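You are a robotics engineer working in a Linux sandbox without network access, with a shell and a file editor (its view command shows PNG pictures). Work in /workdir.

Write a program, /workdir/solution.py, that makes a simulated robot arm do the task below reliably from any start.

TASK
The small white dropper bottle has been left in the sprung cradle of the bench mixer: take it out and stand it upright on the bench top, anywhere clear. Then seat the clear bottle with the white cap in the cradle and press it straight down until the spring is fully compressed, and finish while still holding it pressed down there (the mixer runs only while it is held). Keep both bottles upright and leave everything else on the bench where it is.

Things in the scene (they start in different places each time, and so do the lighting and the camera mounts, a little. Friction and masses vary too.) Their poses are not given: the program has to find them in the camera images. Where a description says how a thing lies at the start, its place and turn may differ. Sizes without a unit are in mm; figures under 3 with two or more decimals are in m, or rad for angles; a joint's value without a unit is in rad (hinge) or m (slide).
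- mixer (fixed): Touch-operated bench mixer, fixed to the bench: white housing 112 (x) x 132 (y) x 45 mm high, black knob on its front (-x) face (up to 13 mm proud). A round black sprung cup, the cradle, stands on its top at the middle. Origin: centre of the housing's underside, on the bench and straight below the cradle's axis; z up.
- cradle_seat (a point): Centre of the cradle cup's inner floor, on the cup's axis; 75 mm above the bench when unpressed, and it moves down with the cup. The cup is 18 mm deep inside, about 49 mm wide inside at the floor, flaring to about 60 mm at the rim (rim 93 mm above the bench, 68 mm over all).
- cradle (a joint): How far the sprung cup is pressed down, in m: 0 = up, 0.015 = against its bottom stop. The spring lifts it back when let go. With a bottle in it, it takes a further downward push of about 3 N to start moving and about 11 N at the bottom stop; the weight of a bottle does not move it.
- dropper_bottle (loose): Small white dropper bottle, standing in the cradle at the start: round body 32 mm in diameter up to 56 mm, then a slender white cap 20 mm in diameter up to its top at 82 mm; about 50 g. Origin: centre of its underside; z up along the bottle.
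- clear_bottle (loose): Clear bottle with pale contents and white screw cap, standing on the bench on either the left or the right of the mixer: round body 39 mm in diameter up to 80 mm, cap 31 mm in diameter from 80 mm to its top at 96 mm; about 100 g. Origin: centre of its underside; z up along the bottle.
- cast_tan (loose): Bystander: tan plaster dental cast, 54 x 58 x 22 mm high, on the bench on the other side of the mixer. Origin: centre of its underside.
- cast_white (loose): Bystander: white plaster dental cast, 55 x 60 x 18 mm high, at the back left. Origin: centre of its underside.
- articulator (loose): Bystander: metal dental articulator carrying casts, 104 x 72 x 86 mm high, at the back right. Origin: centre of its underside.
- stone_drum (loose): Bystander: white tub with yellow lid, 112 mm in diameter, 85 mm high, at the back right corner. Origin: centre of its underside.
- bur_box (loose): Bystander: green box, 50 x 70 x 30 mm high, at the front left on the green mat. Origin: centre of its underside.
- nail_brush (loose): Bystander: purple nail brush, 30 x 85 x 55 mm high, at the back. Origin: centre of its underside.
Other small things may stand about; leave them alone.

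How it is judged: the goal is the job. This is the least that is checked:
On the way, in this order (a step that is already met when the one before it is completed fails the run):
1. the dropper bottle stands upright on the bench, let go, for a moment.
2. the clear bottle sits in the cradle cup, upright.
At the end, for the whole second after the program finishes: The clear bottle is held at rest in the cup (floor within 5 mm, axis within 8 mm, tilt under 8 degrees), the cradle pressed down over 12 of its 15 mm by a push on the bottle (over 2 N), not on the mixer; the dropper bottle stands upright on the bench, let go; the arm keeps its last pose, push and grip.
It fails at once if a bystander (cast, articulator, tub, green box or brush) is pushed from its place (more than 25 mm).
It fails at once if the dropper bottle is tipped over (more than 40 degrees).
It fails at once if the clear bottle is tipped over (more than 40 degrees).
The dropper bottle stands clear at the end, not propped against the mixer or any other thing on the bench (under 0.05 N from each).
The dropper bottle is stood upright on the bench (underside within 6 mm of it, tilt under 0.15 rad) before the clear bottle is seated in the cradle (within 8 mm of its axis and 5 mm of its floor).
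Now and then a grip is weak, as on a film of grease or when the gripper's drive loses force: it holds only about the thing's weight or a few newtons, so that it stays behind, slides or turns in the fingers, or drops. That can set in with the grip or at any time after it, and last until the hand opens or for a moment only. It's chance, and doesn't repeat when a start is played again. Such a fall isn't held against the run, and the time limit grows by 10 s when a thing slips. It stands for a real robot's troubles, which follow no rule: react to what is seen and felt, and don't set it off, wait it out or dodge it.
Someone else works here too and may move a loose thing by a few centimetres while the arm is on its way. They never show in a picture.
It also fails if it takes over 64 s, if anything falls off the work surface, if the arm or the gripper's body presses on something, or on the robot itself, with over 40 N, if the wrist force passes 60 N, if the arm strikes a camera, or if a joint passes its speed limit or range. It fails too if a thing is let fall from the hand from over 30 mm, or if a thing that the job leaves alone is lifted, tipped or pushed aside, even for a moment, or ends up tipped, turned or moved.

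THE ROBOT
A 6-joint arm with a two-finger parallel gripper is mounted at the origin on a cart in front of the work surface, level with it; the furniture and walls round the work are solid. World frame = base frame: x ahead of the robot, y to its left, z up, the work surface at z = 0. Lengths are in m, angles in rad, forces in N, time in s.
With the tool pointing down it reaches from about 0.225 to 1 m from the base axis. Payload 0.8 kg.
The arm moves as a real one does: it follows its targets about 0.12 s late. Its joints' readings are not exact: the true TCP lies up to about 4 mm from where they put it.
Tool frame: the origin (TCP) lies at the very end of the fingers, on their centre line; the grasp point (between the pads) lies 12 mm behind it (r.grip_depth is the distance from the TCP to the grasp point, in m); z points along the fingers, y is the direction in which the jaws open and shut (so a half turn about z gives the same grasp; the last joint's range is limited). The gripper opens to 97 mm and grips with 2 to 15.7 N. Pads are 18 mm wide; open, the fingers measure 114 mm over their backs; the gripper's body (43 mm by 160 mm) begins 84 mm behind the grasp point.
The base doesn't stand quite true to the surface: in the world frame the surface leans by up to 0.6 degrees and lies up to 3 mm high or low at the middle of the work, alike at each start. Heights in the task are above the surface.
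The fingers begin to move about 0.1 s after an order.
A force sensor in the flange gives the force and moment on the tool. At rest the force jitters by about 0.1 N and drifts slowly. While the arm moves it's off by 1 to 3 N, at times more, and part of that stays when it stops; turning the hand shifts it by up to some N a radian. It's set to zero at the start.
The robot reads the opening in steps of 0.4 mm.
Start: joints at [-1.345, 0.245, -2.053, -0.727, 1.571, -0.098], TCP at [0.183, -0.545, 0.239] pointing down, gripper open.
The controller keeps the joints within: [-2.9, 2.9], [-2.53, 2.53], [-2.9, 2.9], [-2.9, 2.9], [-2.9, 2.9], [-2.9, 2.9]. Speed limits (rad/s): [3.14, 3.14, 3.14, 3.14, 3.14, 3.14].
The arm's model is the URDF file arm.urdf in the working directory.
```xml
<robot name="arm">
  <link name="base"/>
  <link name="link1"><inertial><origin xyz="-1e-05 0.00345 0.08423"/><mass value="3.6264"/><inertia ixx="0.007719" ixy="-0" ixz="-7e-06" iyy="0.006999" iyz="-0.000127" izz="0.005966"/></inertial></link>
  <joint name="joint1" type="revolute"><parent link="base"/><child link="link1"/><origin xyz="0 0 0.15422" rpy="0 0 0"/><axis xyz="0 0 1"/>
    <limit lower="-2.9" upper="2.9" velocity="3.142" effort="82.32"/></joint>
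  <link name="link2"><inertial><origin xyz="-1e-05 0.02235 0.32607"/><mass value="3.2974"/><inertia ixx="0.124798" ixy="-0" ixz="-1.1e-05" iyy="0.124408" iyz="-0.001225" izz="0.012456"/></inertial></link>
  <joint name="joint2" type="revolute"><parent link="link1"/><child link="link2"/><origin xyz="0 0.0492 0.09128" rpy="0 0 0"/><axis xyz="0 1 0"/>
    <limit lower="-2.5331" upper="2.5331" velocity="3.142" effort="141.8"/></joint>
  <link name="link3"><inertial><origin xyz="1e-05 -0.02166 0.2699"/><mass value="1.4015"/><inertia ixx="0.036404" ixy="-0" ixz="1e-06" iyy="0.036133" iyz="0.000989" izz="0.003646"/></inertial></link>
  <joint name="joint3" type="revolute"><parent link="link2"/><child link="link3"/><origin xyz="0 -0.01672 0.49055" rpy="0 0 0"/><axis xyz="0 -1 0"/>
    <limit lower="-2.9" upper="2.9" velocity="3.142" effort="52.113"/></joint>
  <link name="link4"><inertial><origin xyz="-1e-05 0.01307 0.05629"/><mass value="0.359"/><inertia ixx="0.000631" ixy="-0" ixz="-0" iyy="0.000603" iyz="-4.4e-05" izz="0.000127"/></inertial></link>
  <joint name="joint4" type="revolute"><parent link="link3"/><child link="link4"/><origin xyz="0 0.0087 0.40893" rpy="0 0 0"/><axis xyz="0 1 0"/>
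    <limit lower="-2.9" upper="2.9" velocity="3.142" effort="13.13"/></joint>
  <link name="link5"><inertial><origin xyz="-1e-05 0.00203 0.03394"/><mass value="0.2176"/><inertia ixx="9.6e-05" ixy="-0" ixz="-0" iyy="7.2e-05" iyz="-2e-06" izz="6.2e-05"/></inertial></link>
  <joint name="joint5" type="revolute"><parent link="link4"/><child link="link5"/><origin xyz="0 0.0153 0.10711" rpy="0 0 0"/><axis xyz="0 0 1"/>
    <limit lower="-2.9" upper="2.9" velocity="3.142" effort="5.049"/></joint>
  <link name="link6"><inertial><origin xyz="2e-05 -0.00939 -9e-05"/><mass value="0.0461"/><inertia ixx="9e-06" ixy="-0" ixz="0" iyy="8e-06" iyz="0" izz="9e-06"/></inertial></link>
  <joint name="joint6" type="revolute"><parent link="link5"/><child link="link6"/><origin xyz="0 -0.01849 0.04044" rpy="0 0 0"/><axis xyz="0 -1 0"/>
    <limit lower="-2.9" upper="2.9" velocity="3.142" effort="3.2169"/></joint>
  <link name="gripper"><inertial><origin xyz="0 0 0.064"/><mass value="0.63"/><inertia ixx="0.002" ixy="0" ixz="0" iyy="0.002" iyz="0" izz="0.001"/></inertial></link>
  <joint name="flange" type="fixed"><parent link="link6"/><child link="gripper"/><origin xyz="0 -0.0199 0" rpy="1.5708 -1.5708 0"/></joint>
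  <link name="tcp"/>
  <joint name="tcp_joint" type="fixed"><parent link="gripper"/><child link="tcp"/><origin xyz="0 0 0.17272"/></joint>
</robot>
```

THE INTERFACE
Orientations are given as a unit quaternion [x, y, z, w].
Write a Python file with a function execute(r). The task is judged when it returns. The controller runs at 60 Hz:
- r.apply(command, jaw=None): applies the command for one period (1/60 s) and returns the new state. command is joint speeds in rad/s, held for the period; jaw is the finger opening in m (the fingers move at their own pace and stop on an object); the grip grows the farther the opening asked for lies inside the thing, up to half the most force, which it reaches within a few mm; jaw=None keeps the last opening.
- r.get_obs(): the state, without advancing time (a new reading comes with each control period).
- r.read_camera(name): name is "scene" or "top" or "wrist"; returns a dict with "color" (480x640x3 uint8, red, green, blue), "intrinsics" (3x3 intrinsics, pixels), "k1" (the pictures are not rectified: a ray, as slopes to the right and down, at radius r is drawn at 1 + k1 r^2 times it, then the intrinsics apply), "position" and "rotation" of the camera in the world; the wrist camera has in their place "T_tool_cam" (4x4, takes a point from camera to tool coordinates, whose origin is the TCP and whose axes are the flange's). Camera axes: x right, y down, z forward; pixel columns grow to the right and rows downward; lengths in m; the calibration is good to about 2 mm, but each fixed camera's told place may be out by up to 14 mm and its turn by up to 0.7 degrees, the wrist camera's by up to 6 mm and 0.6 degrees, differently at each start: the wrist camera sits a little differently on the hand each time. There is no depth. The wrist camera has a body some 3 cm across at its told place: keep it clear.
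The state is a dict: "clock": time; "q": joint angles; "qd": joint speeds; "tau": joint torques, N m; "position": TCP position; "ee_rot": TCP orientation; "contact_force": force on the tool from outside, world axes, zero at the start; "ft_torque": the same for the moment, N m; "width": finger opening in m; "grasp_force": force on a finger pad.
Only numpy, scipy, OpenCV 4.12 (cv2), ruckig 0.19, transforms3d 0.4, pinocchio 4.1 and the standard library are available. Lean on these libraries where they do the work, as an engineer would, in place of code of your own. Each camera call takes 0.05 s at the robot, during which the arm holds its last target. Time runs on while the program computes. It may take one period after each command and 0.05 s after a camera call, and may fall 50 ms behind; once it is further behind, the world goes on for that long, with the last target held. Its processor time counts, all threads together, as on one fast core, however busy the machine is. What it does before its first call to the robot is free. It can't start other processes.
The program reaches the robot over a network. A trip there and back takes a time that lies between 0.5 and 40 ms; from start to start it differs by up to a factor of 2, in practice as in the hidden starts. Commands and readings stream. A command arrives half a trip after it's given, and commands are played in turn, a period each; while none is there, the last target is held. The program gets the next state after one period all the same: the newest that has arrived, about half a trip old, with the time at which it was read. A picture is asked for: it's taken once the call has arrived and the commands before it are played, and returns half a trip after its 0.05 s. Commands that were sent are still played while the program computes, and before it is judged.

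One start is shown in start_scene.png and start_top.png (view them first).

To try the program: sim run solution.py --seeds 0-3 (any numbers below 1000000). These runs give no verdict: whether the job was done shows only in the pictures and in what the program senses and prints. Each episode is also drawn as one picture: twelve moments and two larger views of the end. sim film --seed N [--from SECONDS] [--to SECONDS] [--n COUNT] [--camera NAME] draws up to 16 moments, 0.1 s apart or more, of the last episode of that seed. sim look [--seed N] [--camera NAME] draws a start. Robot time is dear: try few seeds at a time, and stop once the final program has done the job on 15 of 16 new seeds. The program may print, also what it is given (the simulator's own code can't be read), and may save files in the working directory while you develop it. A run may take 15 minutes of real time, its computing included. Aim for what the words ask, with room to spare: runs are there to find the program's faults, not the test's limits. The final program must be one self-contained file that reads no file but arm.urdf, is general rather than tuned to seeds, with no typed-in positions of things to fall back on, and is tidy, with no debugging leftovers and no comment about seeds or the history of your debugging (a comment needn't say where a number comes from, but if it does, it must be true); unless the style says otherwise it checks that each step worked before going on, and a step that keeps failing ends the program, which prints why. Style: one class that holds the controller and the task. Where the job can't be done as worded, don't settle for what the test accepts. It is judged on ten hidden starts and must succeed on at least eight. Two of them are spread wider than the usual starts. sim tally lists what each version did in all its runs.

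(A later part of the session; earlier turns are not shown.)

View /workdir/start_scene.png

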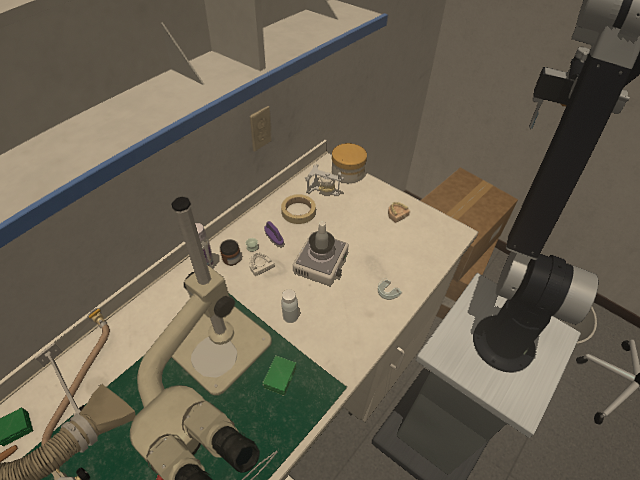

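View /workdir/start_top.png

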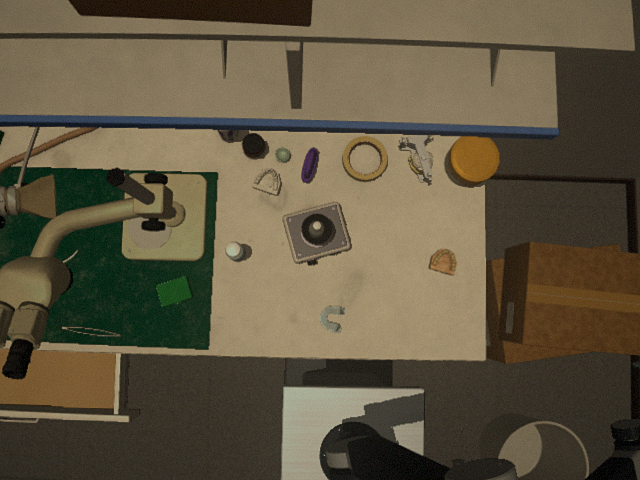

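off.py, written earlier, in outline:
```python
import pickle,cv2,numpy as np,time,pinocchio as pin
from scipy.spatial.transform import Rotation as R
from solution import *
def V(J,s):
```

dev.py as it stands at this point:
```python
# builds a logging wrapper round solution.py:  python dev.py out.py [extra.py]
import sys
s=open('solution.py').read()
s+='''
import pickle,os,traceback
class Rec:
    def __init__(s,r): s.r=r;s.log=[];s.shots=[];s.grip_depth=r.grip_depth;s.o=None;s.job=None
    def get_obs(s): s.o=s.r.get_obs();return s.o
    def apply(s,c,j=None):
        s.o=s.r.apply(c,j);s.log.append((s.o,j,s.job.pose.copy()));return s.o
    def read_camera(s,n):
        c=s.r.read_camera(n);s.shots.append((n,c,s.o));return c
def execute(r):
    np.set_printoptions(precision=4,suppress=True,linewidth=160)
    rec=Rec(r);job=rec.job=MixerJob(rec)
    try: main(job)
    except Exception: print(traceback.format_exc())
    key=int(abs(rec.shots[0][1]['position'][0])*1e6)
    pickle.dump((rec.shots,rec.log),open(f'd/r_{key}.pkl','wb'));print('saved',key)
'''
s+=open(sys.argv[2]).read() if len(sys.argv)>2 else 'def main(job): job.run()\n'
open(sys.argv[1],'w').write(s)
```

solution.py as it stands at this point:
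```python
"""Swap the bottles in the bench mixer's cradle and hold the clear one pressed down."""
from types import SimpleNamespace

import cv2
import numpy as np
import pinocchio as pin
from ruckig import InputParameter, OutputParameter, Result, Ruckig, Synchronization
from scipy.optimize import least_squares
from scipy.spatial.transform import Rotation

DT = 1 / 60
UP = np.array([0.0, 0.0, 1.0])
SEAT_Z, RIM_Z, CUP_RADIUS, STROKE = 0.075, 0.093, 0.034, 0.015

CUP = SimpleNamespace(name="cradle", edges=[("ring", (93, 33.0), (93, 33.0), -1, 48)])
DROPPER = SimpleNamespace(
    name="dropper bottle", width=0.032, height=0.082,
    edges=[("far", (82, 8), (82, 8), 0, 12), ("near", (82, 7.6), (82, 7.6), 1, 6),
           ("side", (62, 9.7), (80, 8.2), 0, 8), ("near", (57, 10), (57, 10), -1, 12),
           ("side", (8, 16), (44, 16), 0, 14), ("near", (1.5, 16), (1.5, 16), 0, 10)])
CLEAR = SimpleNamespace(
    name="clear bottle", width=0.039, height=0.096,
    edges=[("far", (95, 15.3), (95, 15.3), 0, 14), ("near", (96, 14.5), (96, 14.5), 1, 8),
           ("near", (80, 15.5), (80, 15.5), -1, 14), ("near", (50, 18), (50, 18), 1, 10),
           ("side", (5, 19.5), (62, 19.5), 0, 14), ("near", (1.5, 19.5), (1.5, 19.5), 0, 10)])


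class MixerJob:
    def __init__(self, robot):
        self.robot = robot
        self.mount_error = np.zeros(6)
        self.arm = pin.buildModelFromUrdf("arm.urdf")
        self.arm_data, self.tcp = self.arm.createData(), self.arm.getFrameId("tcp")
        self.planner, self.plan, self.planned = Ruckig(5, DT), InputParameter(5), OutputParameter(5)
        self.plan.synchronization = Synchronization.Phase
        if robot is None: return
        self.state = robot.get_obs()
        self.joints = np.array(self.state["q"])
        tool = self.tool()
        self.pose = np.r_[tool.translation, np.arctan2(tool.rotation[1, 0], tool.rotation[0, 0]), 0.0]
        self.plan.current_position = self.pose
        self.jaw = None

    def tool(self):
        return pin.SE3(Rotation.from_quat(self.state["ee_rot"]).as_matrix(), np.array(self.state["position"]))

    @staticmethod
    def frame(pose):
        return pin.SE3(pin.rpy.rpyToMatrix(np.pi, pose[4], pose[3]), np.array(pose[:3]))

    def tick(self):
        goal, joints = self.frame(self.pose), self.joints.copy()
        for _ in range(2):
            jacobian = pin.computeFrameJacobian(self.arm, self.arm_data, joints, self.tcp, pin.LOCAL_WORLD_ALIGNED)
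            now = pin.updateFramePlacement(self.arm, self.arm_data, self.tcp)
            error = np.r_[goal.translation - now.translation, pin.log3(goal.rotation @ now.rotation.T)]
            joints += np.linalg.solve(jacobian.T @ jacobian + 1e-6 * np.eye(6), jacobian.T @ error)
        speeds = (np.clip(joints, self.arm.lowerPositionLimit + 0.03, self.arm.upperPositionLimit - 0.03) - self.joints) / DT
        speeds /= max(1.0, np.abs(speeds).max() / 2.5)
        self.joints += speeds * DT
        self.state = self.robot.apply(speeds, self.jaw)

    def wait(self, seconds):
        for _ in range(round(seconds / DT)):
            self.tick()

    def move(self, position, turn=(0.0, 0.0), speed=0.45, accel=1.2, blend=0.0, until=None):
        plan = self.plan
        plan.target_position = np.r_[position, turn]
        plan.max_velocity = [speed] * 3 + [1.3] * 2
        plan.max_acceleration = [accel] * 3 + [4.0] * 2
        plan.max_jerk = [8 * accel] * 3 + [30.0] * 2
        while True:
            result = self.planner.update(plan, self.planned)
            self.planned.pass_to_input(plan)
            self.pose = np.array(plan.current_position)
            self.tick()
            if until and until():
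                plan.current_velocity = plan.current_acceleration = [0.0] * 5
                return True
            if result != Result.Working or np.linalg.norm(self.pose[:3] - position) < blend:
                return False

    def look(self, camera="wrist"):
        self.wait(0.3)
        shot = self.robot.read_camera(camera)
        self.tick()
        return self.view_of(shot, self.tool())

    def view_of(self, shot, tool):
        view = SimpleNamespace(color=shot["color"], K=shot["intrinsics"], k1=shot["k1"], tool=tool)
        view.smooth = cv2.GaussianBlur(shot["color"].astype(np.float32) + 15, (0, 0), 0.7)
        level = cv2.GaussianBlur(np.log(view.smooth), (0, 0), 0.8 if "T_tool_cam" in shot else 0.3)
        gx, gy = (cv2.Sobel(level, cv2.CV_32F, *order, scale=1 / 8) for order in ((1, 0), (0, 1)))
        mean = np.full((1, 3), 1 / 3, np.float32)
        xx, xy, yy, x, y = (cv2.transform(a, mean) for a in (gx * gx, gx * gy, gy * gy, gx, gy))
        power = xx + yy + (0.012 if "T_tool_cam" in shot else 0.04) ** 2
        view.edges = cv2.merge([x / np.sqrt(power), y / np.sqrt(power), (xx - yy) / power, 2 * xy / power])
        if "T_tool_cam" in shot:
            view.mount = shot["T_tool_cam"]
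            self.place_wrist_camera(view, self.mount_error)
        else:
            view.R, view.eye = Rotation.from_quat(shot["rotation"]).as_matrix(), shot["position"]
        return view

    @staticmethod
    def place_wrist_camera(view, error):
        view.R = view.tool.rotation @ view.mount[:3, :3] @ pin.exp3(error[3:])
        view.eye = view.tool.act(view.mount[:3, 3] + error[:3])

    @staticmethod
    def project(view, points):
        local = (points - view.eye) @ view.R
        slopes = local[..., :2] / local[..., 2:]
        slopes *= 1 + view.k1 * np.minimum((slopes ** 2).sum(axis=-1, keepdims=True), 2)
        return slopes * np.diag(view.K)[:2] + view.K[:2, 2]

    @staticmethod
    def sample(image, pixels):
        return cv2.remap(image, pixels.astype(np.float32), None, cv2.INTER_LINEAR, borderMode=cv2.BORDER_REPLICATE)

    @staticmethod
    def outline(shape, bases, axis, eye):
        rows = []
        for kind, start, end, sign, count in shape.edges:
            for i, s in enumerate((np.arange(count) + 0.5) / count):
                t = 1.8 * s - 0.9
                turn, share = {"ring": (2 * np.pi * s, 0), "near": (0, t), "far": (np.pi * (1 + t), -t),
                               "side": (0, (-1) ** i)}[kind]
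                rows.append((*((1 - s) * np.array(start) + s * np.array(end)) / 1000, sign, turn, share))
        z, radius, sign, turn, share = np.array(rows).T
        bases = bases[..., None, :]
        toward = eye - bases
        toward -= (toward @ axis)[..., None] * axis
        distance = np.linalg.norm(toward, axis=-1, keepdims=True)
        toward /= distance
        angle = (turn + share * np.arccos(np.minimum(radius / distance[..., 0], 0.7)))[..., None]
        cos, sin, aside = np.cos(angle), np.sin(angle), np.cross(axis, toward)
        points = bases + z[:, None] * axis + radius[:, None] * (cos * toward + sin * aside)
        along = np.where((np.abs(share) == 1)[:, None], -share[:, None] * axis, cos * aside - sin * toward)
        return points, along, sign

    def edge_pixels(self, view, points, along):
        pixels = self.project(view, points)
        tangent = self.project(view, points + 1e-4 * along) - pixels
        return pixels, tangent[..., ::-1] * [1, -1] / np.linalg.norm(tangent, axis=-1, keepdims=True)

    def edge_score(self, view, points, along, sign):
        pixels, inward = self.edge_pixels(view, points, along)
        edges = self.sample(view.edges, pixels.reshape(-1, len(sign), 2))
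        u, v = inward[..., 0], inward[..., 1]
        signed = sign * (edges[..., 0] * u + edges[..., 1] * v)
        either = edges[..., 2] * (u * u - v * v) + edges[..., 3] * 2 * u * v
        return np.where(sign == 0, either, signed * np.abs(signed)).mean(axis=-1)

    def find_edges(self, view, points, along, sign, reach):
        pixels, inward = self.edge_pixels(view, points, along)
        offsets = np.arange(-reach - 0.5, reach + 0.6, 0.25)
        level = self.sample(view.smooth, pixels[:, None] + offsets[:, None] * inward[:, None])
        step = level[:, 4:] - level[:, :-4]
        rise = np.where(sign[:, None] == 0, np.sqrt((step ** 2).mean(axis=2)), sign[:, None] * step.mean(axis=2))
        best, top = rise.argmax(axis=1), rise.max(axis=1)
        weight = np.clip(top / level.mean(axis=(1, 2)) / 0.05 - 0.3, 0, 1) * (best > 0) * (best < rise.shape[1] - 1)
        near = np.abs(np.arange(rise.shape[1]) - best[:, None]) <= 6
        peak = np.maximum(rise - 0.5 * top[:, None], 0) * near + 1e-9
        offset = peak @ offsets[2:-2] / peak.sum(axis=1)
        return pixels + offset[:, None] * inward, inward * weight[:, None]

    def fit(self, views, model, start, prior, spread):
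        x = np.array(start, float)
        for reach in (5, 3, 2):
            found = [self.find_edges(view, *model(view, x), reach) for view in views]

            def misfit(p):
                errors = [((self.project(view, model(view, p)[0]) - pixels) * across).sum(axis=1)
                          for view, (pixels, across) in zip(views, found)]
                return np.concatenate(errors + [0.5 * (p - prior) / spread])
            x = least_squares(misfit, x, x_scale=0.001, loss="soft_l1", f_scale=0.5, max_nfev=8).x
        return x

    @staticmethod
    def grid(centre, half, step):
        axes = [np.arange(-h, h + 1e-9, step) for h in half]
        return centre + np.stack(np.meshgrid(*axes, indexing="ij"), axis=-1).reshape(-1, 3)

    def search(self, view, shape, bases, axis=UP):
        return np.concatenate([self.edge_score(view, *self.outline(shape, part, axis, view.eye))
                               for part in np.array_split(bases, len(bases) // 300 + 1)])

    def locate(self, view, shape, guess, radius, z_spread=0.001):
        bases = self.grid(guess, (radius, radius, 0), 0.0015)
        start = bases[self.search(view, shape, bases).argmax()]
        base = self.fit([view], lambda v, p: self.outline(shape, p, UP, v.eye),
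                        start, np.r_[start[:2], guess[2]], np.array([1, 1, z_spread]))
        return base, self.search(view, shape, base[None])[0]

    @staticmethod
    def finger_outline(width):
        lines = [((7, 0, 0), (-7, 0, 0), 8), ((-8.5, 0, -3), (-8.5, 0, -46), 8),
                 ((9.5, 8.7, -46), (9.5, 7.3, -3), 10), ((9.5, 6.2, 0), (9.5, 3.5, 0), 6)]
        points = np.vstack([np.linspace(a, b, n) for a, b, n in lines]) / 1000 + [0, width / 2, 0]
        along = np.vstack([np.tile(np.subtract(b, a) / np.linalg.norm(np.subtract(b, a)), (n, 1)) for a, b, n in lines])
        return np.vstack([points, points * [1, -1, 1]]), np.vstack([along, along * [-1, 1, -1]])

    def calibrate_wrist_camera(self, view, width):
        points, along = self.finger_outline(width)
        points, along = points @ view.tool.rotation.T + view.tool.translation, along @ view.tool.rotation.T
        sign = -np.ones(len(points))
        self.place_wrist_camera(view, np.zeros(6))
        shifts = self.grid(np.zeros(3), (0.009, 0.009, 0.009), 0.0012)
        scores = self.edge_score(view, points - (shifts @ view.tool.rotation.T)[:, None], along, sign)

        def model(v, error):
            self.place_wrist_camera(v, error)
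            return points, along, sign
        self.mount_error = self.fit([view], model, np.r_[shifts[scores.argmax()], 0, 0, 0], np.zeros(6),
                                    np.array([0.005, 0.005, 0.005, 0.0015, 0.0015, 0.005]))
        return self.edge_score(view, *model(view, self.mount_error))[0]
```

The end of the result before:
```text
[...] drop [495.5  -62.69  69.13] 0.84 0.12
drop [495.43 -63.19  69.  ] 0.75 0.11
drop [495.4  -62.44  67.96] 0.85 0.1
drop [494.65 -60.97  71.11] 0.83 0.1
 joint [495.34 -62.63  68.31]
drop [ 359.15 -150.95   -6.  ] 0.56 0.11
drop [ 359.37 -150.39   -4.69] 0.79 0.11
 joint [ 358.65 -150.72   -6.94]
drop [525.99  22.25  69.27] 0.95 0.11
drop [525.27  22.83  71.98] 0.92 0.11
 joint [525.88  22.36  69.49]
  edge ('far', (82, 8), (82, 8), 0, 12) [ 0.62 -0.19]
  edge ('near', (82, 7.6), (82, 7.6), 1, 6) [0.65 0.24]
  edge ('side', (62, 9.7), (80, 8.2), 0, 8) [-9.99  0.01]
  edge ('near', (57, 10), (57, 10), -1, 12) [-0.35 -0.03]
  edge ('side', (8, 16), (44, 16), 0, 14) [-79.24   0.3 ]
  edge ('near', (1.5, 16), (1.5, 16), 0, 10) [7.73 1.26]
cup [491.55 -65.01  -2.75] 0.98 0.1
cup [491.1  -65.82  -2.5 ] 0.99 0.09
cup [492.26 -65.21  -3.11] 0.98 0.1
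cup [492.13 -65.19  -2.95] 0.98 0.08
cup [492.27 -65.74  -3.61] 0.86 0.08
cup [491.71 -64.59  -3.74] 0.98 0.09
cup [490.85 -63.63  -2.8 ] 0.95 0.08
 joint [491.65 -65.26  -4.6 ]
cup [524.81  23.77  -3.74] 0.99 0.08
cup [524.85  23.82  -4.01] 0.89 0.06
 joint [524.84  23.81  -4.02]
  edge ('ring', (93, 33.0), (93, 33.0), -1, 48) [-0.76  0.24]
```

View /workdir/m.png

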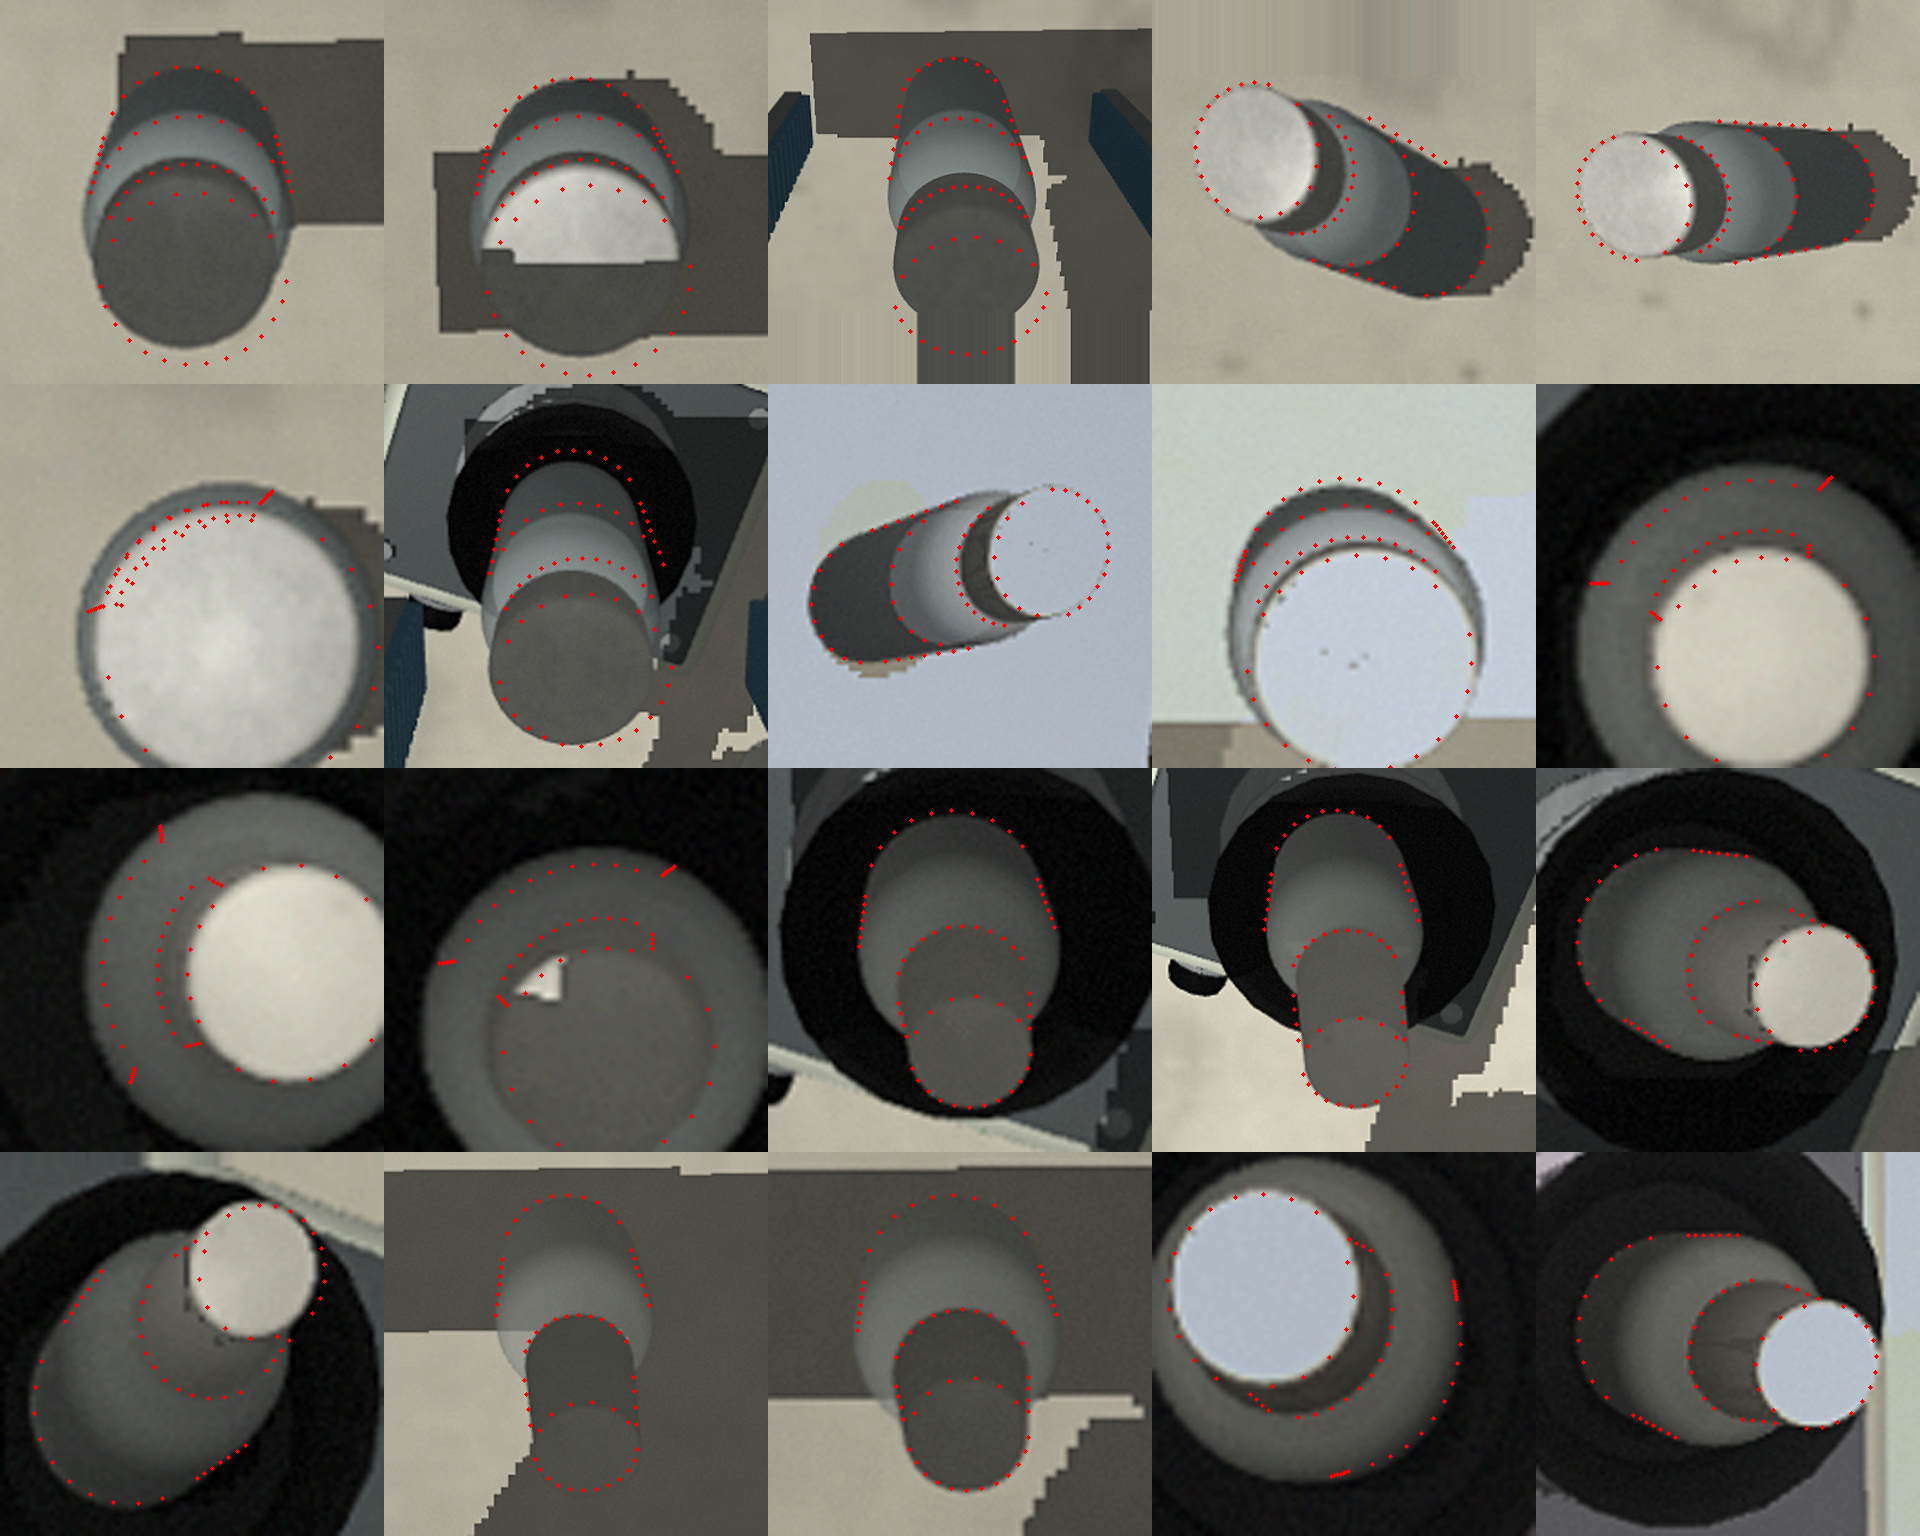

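```bash
cd /workdir; cat > prof2.py <<'E'
from off import *
import copy
J=MixerJob(None)
A=pickle.load(open('d/r_351638.pkl','rb'))[0];B=pickle.load(open('d/p1_s0.pkl','rb'))[0]
v=V(J,A[1]);J.calibrate_wrist_camera(v,A[1][2]['width'])
va={i:V(J,A[i]) for i in range(1,20)};vb={i:V(J,B[i]) for i in(3,6,10,11,12)}
vs=[va[12],va[13],va[14],vb[3],vb[6]]
def shape(p):
    q=p*1000
    return SimpleNamespace(edges=[("far",(q[0],q[1]),(q[0],q[1]),0,24),("near",(q[2],q[3]),(q[2],q[3]),1,12),("near",(q[4],q[5]),(q[4],q[5]),-1,20),("near",(q[6],q[7]),(q[6],q[7]),1,16),("side",(5,q[8]),(60,q[8]),0,20),("near",(1.5,q[9]),(1.5,q[9]),0,16)])
p0=np.array([510,181,-6, 90,14.8,91,14.2,76,15,49,18,19.3,19])/1000
for it in range(3):
    p0=J.fit(vs,lambda v,p:J.outline(shape(p[3:]),p[:3],UP,v.eye),p0,p0,np.ones(13));print(p0*1000)
ims=[]
for v in vs:
    P=J.outline(shape(p0[3:]),p0[:3],UP,v.eye)[0];ims.append(crop(J,v,P,int(np.ptp(J.project(v,P),axis=0).max()*.65),384))
vs=[va[4],va[5],vb[6],vb[3]]
def shape(p):
    q=p*1000
    return SimpleNamespace(edges=[("far",(q[0],q[1]),(q[0],q[1]),0,24),("near",(q[2],q[3]),(q[2],q[3]),1,12),("near",(q[4],q[5]),(q[4],q[5]),-1,20),("side",(62,q[6]),(80,q[7]),0,16),("side",(8,q[8]),(42,q[8]),0,20),("near",(1.5,q[9]),(1.5,q[9]),0,16)])
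p0=np.array([495.3,-62.6,68.3, 82,8,82,7.6,57,10,9.7,8.2,16,16])/1000
for it in range(3):
    p0=J.fit(vs,lambda v,p:J.outline(shape(p[3:]),p[:3],UP,v.eye),p0,p0,np.ones(13));print(p0*1000)
for v in vs:
    P=J.outline(shape(p0[3:]),p0[:3],UP,v.eye)[0];ims.append(crop(J,v,P,int(np.ptp(J.project(v,P),axis=0).max()*.65),384))
vs=[va[i] for i in(1,2,3,4,5)]+[vb[6],vb[3],vb[10],vb[12]]
p0=np.array([491.6,-65.5,-6,33.5])/1000
print(1000*J.fit(vs,lambda v,p:J.outline(SimpleNamespace(edges=[("ring",(93,p[3]*1e3),(93,p[3]*1e3),-1,64)]),p[:3],UP,v.eye),p0,p0,np.ones(4)))
while len(ims)%5:ims.append(ims[0]*0)
cv2.imwrite('m.png',np.vstack([np.hstack(ims[i:i+5]) for i in range(0,len(ims),5)]))
E
python prof2.py
```

View /workdir/m.png

```text
[511.23 181.33  -8.35  95.5   14.78 101.08  15.75  80.53  15.44  54.22  17.91  18.24  17.95]
[511.71 181.69 -11.39  99.93  14.81 103.6   15.87  84.97  15.15  54.48  17.03  17.88  16.91]
[511.7  181.77 -11.89 100.59  14.76 103.76  15.77  88.54  15.65  54.68  16.94  17.8   16.84]
[495.15 -62.85  72.    79.22   7.48  79.95   8.64  51.92   9.91   9.72   7.86  16.37  16.45]
[495.18 -62.88  72.13  79.12   7.49  79.68   8.56  51.88   9.93   9.51   7.84  16.39  16.45]
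[495.18 -62.88  72.13  79.12   7.49  79.7    8.57  51.87   9.92   9.51   7.84  16.36  16.45]
[491.45 -65.35  -5.6   33.36]
```

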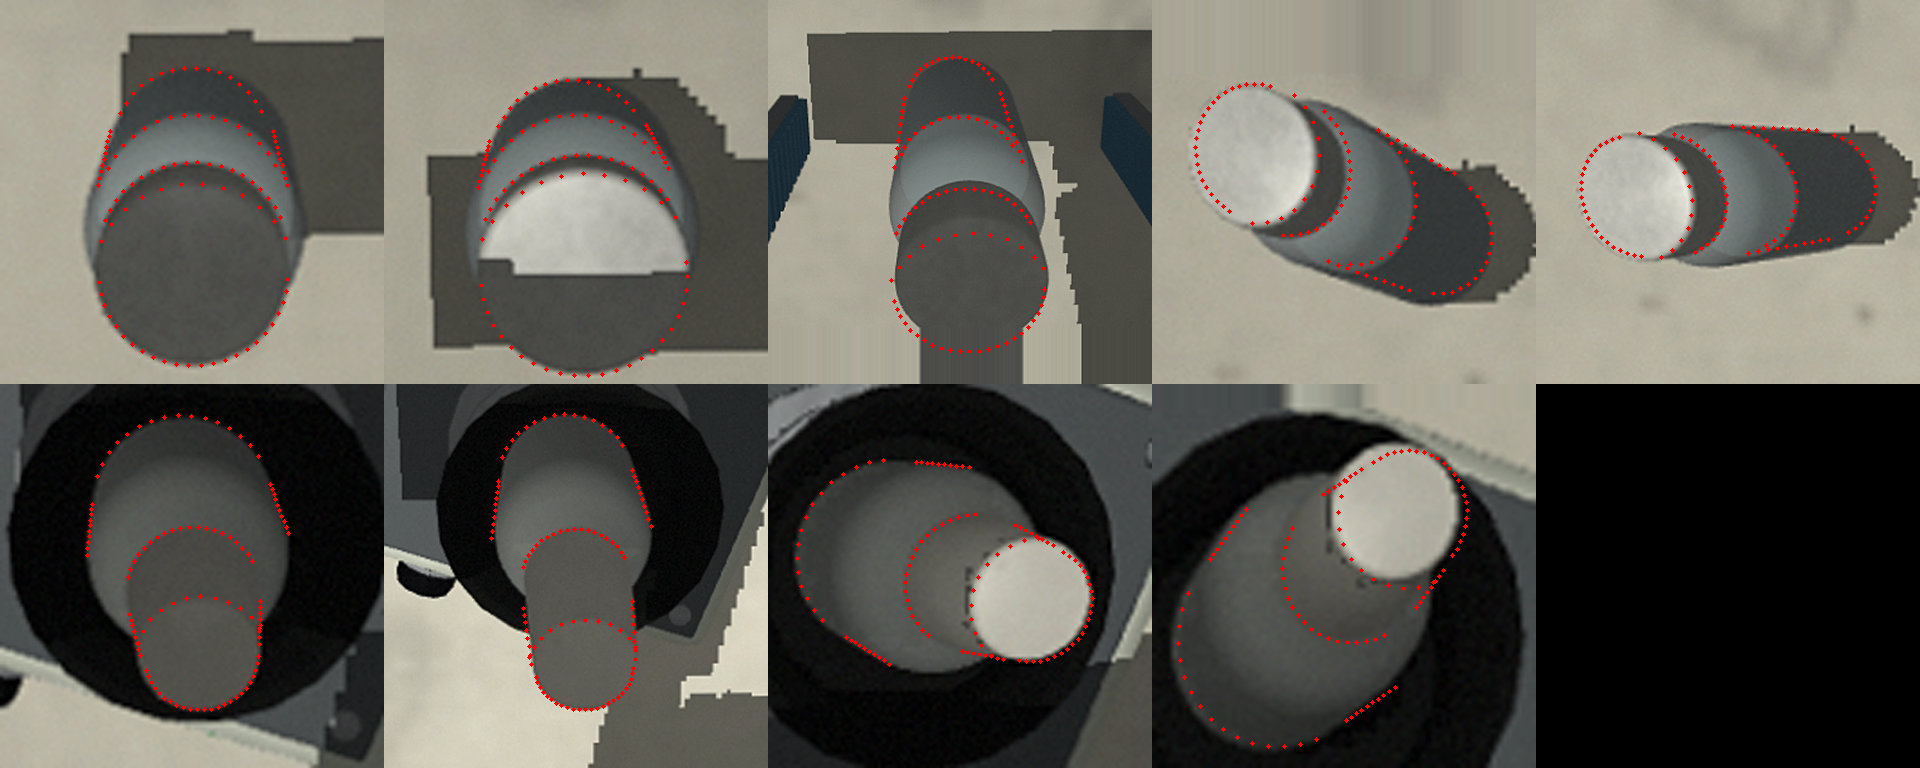

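```bash
cd /workdir; sed -i 's/(93, 33.0), (93, 33.0)/(93, 33.4), (93, 33.4)/' solution.py; cat > x2.py <<'E'
def main(J):
    def touch(p,name):
        J.move(p+[0,0,.009],speed=.15);J.wait(.4);f0=J.state['contact_force'][2];k=len(J.robot.log)
        J.move(p-[0,0,.012],speed=.008,until=lambda:J.state['contact_force'][2]>f0+2.0)
        print('touch',name,J.state['position'],[(round(o['position'][2]*1e3,1),round(o['contact_force'][2]-f0,1)) for o,_,_ in J.robot.log[-12::3]])
    top=J.look('top');G=J.grid(np.array([.48,0,0]),(.15,.3,0),.003)
    cup=G[J.search(top,CUP,G).argmax()];bot=G[J.search(top,CLEAR,G).argmax()];print(cup,bot)
    J.move(cup+[0,0,.2]);v=J.look();print(J.calibrate_wrist_camera(v,J.state['width']),J.mount_error)
    cup,s=J.locate(v,CUP,cup,.04,.01);print(cup,s)
    d,s=J.locate(v,DROPPER,cup+[0,0,.075],.02);print(d,s)
    J.move(d+[0,0,.1]);J.look();J.move(d+[0,0,.028],speed=.15);J.look();J.move(d+[0,0,.1]);J.jaw=0.004;J.wait(.8);touch(d+[0,0,.082],'dropper top')
    J.jaw=.097;J.move(d+[0,0,.11]);J.move(bot+[0,0,.18]);b,s=J.locate(J.look(),CLEAR,bot,.04,.005);print(b,s)
    b[2]=cup[2]
    for off in([0,0,.12],[.04,0,.12],[-.025,0,.12],[0,0,.12],[0,0,.08],[0,0,.04]):
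        J.move(b+off,speed=.2);print(J.locate(J.look(),CLEAR,b,.02,.005))
    J.move(b+[0,0,.12]);J.jaw=.004;J.wait(.8);touch(b+[0,0,.096],'cap top');J.move(b+[0,0,.12])
    J.move(b+[-.07,0,.12]);touch(b+[-.07,0,0],'bench');J.move(b+[-.07,0,.12]);J.jaw=.07;J.move(b+[0,0,.12]);J.move(b+[0,0,.086],speed=.1)
    J.jaw=0;J.wait(.8);f0=J.state['contact_force'][2];k=len(J.robot.log);p0=J.pose[:3].copy()
    while J.state['contact_force'][2]<f0+30 and J.state['position'][2]>b[2]+.062:
        J.pose[2]-=.008/60;J.pose[:2]+=.06*(p0[:2]-J.state['position'][:2]);J.tick()
    for o,_,p in J.robot.log[k::10]:print(o['position']*1e3,round(o['contact_force'][2]-f0,1),o['width'])
    J.look()
E
python dev.py t.py x2.py; sim run t.py --seeds 1
```

```text
seed 1: stopped at 14.56 s: the force at the wrist passed 60 N (14.56 s, 0.91 s of it while the program computed)
  peaks (forces smoothed over 0.04 s; joint_speed as a share of its limit): {'wrist_N': 62.52, 'joint_speed': 0.41}
  printed:
    [0.441 0.078 0.   ] [0.447 0.072 0.   ]
    0.9632381904245788 [0.0029 0.0044 0.0026 0.0012 0.0003 0.006 ]
    [ 0.45    0.0613 -0.0058] 0.983932362644148
    [0.4495 0.0604 0.0662] 0.9041992011593113
    touch dropper top [0.4503 0.0603 0.1539] [(np.float64(155.2), np.float64(-0.1)), (np.float64(154.8), np.float64(0.3)), (np.float64(154.4), np.float64(0.6)), (np.float64(154.0), np.float64(0.2))]
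    [0.4332 0.0575 0.0045] 0.6293148314347091
    (array([ 0.4307,  0.0579, -0.0014]), np.float64(0.6071162617705738))
    (array([ 0.4179,  0.0604, -0.0006]), np.float64(0.5020285770073251))
    (array([0.4397, 0.0586, 0.0026]), np.float64(0.5664011860572521))
    (array([ 0.4319,  0.0587, -0.    ]), np.float64(0.5897651340356589))
    (array([ 0.427 ,  0.0603, -0.0036]), np.float64(0.36758085480638447))
seed 1 drawn, picture: /workdir/pics/film_5_1.png
1 run
```

```bash
cd /workdir; cat > toptest.py <<'E'
from off import *
c0=pickle.load(open('d/p0.pkl','rb'))['top'];J=MixerJob(None)
TOPC=SimpleNamespace(edges=[("near",(96,15),(96,15),1,12),("side",(5,19.5),(62,19.5),-1,8),("near",(1.5,19.5),(1.5,19.5),-1,10)])
ims=[]
for i in list(range(1,7))+list(range(9,21)):
    c=dict(c0);c['color']=cv2.imread(f'pics/look_{i}.png')[...,::-1].copy();v=J.view_of(c,None)
    G=J.grid(np.array([.48,0,0]),(.2,.34,0),.003);t=time.time();sc=J.search(v,CUP,G);cup=G[sc.argmax()];t=time.time()-t
    out=f'{i} cup {sc.max():.2f}/{sc[np.linalg.norm(G-cup,axis=1)>.03].max():.2f} {t:.2f}'
    G=G[np.linalg.norm(G-cup,axis=1)>.075];im=c['color'][...,::-1].copy()
    for sh,col in((CLEAR,(0,0,255)),(TOPC,(255,0,0))):
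        sc=J.search(v,sh,G);b=G[sc.argmax()];m=np.linalg.norm(G-b,axis=1)>.03;b2=G[m][sc[m].argmax()]
        out+=f' | {b[:2]} {sc.max():.2f}/{sc[m].max():.2f} {b2[:2]}'
        cv2.circle(im,tuple(J.project(v,b+[0,0,.05]).astype(int)),14 if sh is CLEAR else 17,col,1)
    print(out);ims.append(im[110:380,200:520])
cv2.imwrite('m.png',np.vstack([np.hstack(ims[i:i+6]) for i in(0,6,12)]))
E
python toptest.py
```

View /workdir/m.png

```text
1 cup 0.97/0.51 0.60 | [0.52 0.18] 0.40/0.36 [0.66 0.17] | [0.52 0.18] 0.57/0.34 [ 0.64 -0.02]
2 cup 0.97/0.40 0.65 | [ 0.54 -0.18] 0.50/0.29 [0.45 0.26] | [ 0.68 -0.09] 0.46/0.43 [ 0.54 -0.18]
3 cup 0.96/0.49 0.55 | [ 0.51 -0.21] 0.31/0.29 [0.62 0.22] | [0.48 0.25] 0.54/0.36 [0.66 0.01]
4 cup 0.97/0.42 0.61 | [0.47 0.26] 0.33/0.33 [0.68 0.18] | [0.47 0.26] 0.57/0.32 [0.66 0.02]
5 cup 0.97/0.52 0.61 | [ 0.48 -0.18] 0.49/0.44 [0.68 0.27] | [ 0.48 -0.18] 0.51/0.38 [ 0.66 -0.1 ]
6 cup 0.94/0.45 0.62 | [0.47 0.28] 0.40/0.36 [0.66 0.19] | [0.48 0.27] 0.45/0.36 [ 0.66 -0.19]
9 cup 0.96/0.32 0.61 | [ 0.51 -0.23] 0.60/0.32 [0.68 0.19] | [ 0.51 -0.23] 0.42/0.39 [ 0.65 -0.2 ]
10 cup 0.97/0.38 0.61 | [ 0.56 -0.23] 0.68/0.35 [0.59 0.27] | [ 0.56 -0.23] 0.47/0.46 [ 0.28 -0.29]
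11 cup 0.96/0.47 0.68 | [0.52 0.2 ] 0.45/0.35 [0.66 0.19] | [0.52 0.2 ] 0.49/0.36 [ 0.51 -0.17]
12 cup 0.96/0.44 0.63 | [0.67 0.17] 0.36/0.35 [0.42 0.19] | [0.41 0.19] 0.55/0.42 [ 0.64 -0.22]
13 cup 0.91/0.41 0.59 | [ 0.47 -0.17] 0.48/0.32 [0.5  0.27] | [0.33 0.1 ] 0.48/0.47 [ 0.47 -0.18]
14 cup 0.95/0.60 0.67 | [ 0.46 -0.2 ] 0.42/0.38 [0.57 0.18] | [ 0.46 -0.21] 0.49/0.43 [0.63 0.01]
15 cup 0.95/0.36 0.64 | [ 0.48 -0.15] 0.47/0.38 [0.67 0.19] | [ 0.64 -0.2 ] 0.46/0.43 [ 0.48 -0.15]
16 cup 0.96/0.36 0.63 | [ 0.51 -0.2 ] 0.45/0.30 [0.52 0.25] | [ 0.51 -0.2 ] 0.52/0.36 [ 0.67 -0.  ]
17 cup 0.96/0.50 0.58 | [0.51 0.27] 0.55/0.34 [0.31 0.06] | [0.32 0.07] 0.54/0.46 [0.51 0.27]
18 cup 0.97/0.33 0.52 | [ 0.47 -0.23] 0.48/0.32 [0.67 0.18] | [ 0.47 -0.23] 0.51/0.38 [ 0.65 -0.22]
19 cup 0.97/0.38 0.61 | [ 0.53 -0.15] 0.44/0.37 [0.67 0.18] | [ 0.53 -0.15] 0.46/0.46 [ 0.65 -0.11]
20 cup 0.95/0.38 0.63 | [ 0.55 -0.24] 0.59/0.31 [0.63 0.21] | [ 0.55 -0.24] 0.48/0.42 [ 0.28 -0.32]
```

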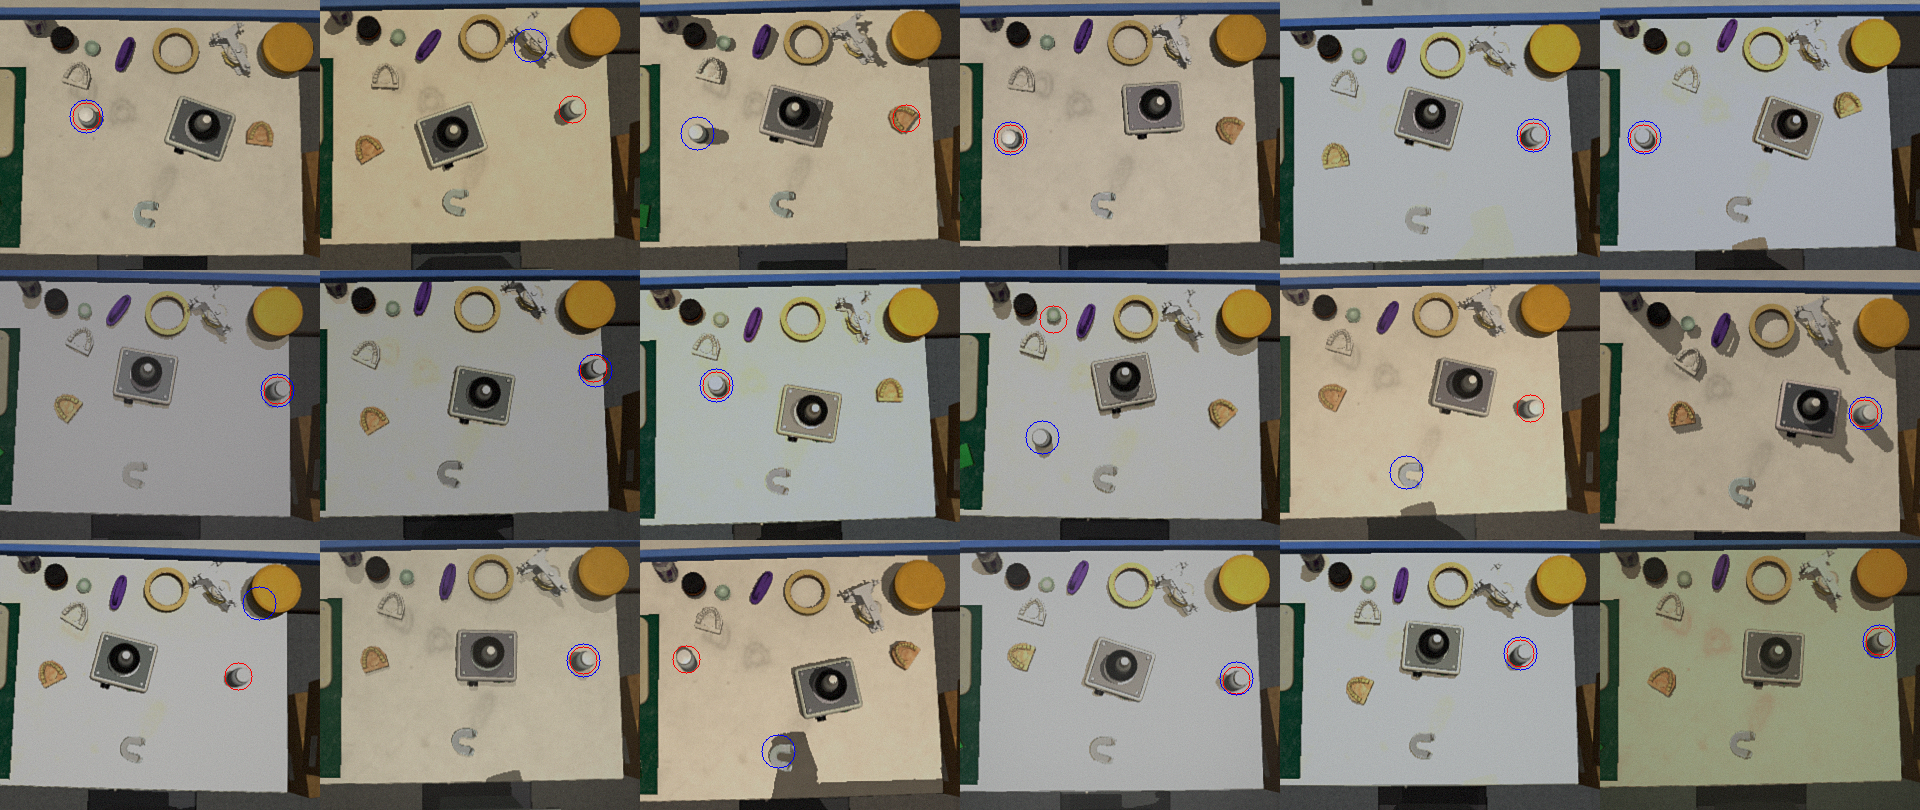

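```bash
cd /workdir; cat > toptest.py <<'E'
from off import *
c0=pickle.load(open('d/p0.pkl','rb'))['top'];J=MixerJob(None)
T={1:(.52,.18),2:(.54,-.18),3:(.48,.25),4:(.47,.26),5:(.48,-.18),6:(.48,.27),9:(.51,-.23),10:(.56,-.23),11:(.52,.2),12:(.41,.19),13:(.47,-.17),14:(.46,-.2),15:(.48,-.15),16:(.51,-.2),17:(.51,.27),18:(.47,-.23),19:(.53,-.15),20:(.55,-.24)}
N=SimpleNamespace
M={'a':[("near",(96,15),(96,15),1,12),("far",(96,15),(96,15),0,10),("side",(5,20),(70,20),-1,8),("near",(1.5,20),(1.5,20),-1,10)],
'b':[("ring",(96,14.5),(96,14.5),1,20),("side",(5,20.5),(70,20.5),-1,8),("near",(1.5,20.5),(1.5,20.5),-1,10)],
'c':[("near",(96,14.5),(96,14.5),1,12),("far",(96,14.5),(96,14.5),0,6),("side",(5,20.5),(70,20.5),-1,6),("near",(1.5,20.5),(1.5,20.5),-1,10)]}
R_={}
for i in T:
    c=dict(c0);c['color']=cv2.imread(f'pics/look_{i}.png')[...,::-1].copy();v=J.view_of(c,None)
    G=J.grid(np.array([.48,0,0]),(.2,.34,0),.003);cup=G[J.search(v,CUP,G).argmax()]
    G=G[np.linalg.norm(G-cup,axis=1)>.075];m=np.linalg.norm(G[:,:2]-T[i],axis=1)
    bench=np.median(J.sample(v.smooth,J.project(v,G)[:,None])[:,0],axis=0)
    disc=J.grid(np.array([0,0,.096]),(.007,.007,0),.007)
    cap=np.log(J.sample(v.smooth,J.project(v,G[:,None]+disc))/bench)
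    pen=np.clip(-cap.min(axis=(1,2))-.1,0,.4)+np.minimum(cap.std(axis=1).mean(axis=1)*2,.3)
    for k,e in M.items():
        sc=J.search(v,N(edges=e),G)
        for w in(0,1):
            s=sc-w*pen;R_.setdefault((k,w),[]).append((s[m<.015].max(),s[m>.035].max()))
for k,r in R_.items():r=np.array(r);print(k,r[:,0].min().round(2),r[:,0]-r[:,1])
E
python toptest.py
```

```text
('a', 0) 0.33 [ 0.23  0.02  0.15  0.14 -0.05  0.03  0.11  0.16  0.08  0.15  0.01  0.01 -0.02  0.07  0.15  0.11  0.01  0.06]
('a', 1) 0.31 [0.29 0.04 0.18 0.17 0.11 0.11 0.14 0.29 0.21 0.24 0.07 0.03 0.05 0.07 0.2  0.16 0.06 0.07]
('b', 0) 0.3 [ 0.28 -0.02  0.07  0.13  0.02  0.12  0.06  0.18  0.12  0.16  0.03 -0.02 -0.02  0.05  0.24  0.11  0.    0.02]
('b', 1) 0.28 [ 0.28  0.    0.15  0.12  0.08  0.12  0.09  0.29  0.16  0.24  0.02 -0.04  0.02  0.04  0.17  0.12  0.03  0.04]
('c', 0) 0.43 [0.3  0.08 0.22 0.24 0.1  0.12 0.11 0.14 0.13 0.22 0.05 0.04 0.05 0.15 0.19 0.13 0.05 0.11]
('c', 1) 0.4 [0.32 0.11 0.23 0.23 0.19 0.19 0.16 0.3  0.27 0.28 0.08 0.03 0.13 0.11 0.21 0.19 0.14 0.13]
```

```bash
cd /workdir; python - <<'E'
s=open('x2.py').read()
s=s.replace("bot=G[J.search(top,CLEAR,G).argmax()]","G=G[np.linalg.norm(G-cup,axis=1)>.1];bot=G[J.search(top,CLEAR,G).argmax()]")
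s=s.replace("J.move(b+off,speed=.2);","f0=J.state['contact_force'][2];assert not J.move(b+off,speed=.12,until=lambda:J.state['contact_force'][2]>f0+6);")
s=s.replace("J.jaw=0.004;J.wait(.8);touch(d+[0,0,.082]","J.jaw=0.004;J.wait(.8);touch(d+[0,0,.085]").replace("round(o['position'][2]*1e3,1),round(o['contact_force'][2]-f0,1)","round(float(o['position'][2])*1e3,1),round(float(o['contact_force'][2]-f0),1)").replace("[-12::3]","[-24::2]")
open('x2.py','w').write(s)
E
python dev.py t.py x2.py; sim run t.py --seeds 1
```

```text
seed 1: ran (30.23 s, 0.84 s of it while the program computed)
  peaks (forces smoothed over 0.04 s; joint_speed as a share of its limit): {'wrist_N': 33.04, 'joint_speed': 0.41}
  printed:
    [0.441 0.078 0.   ] [ 0.486 -0.186  0.   ]
    0.9632497238473887 [0.0029 0.0044 0.0026 0.0012 0.0003 0.006 ]
    [ 0.45    0.0613 -0.0058] 0.9837500546843305
    [0.4494 0.0604 0.0662] 0.9056915447605479
    touch dropper top [0.4502 0.0603 0.1539] [(156.9, 0.1), (156.6, -0.1), (156.3, -0.1), (156.1, 0.1), (155.8, -0.1), (155.5, -0.1), (155.3, -0.3), (155.0, -0.5), (154.7, -0.5), (154.5, 0.1), (154.2, -0.2), (153.9, 0.7)]
    [ 0.4962 -0.2041 -0.0156] 0.7986059661376259
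    (array([ 0.4949, -0.2038, -0.0151]), np.float64(0.7815695782330445))
    (array([ 0.4951, -0.2039, -0.0111]), np.float64(0.8481032530265871))
    (array([ 0.4969, -0.2038, -0.011 ]), np.float64(0.7816609078863163))
    (array([ 0.4955, -0.2038, -0.0144]), np.float64(0.7801066954441598))
    (array([ 0.4962, -0.2036, -0.0094]), np.float64(0.794401091187763))
    (array([ 0.4967, -0.2039, -0.008 ]), np.float64(0.7620220610946239))
    touch cap top [ 0.4968 -0.2044  0.0922] [(95.2, -0.1), (94.9, 0.2), (94.7, 0.0), (94.4, -0.1), (94.1, 0.1), (93.9, 0.1), (93.6, 0.4), (93.3, -0.0), (93.1, 0.1), (92.8, 0.4), (92.5, 0.0), (92.3, 0.4)]
    touch bench [ 0.4267 -0.2045 -0.0024] [(0.4, 0.1), (0.2, 0.0), (0.0, -0.2), (-0.2, 0.2), (-0.5, 0.1), (-0.7, 0.1), (-1.0, 0.2), (-1.3, 0.3), (-1.5, 0.3), (-1.8, 0.3), (-2.0, 0.4), (-2.3, 0.2)]
    [ 496.7657 -204.3826   80.3554] -0.0 0.030685
    [ 496.6617 -204.332    80.3727] -0.6 0.030685
    [ 496.526  -204.2525   80.3831] -0.8 0.030685
    [ 497.7524 -204.5722   80.2439] 9.6 0.030685
    [ 498.4675 -204.9441   80.1469] 12.5 0.030685
    [ 498.265  -204.8257   79.8518] 16.4 0.030685
    [ 497.7051 -204.5689   79.0764] 15.3 0.030685
    [ 497.3398 -204.4614   78.124 ] 15.3 0.030685
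    [ 497.0781 -204.3914   77.0843] 15.5 0.030685
    [ 496.7959 -204.2951   75.9198] 15.2 0.030685
    [ 496.5433 -204.2056   74.6666] 15.6 0.030685
    [ 496.2208 -204.1144   73.2421] 15.1 0.030685
    [ 496.1526 -204.1031   71.8994] 15.8 0.030685
    [ 496.1016 -204.0745   70.5148] 15.1 0.030685
    [ 496.4258 -204.1766   69.5017] 18.6 0.030685
    [ 496.9351 -204.2565   68.8628] 22.1 0.031046
    [ 497.2627 -204.1574   68.4208] 28.1 0.031046
    saved 341438
seed 1 drawn, picture: /workdir/pics/film_6_1.png
1 run
```

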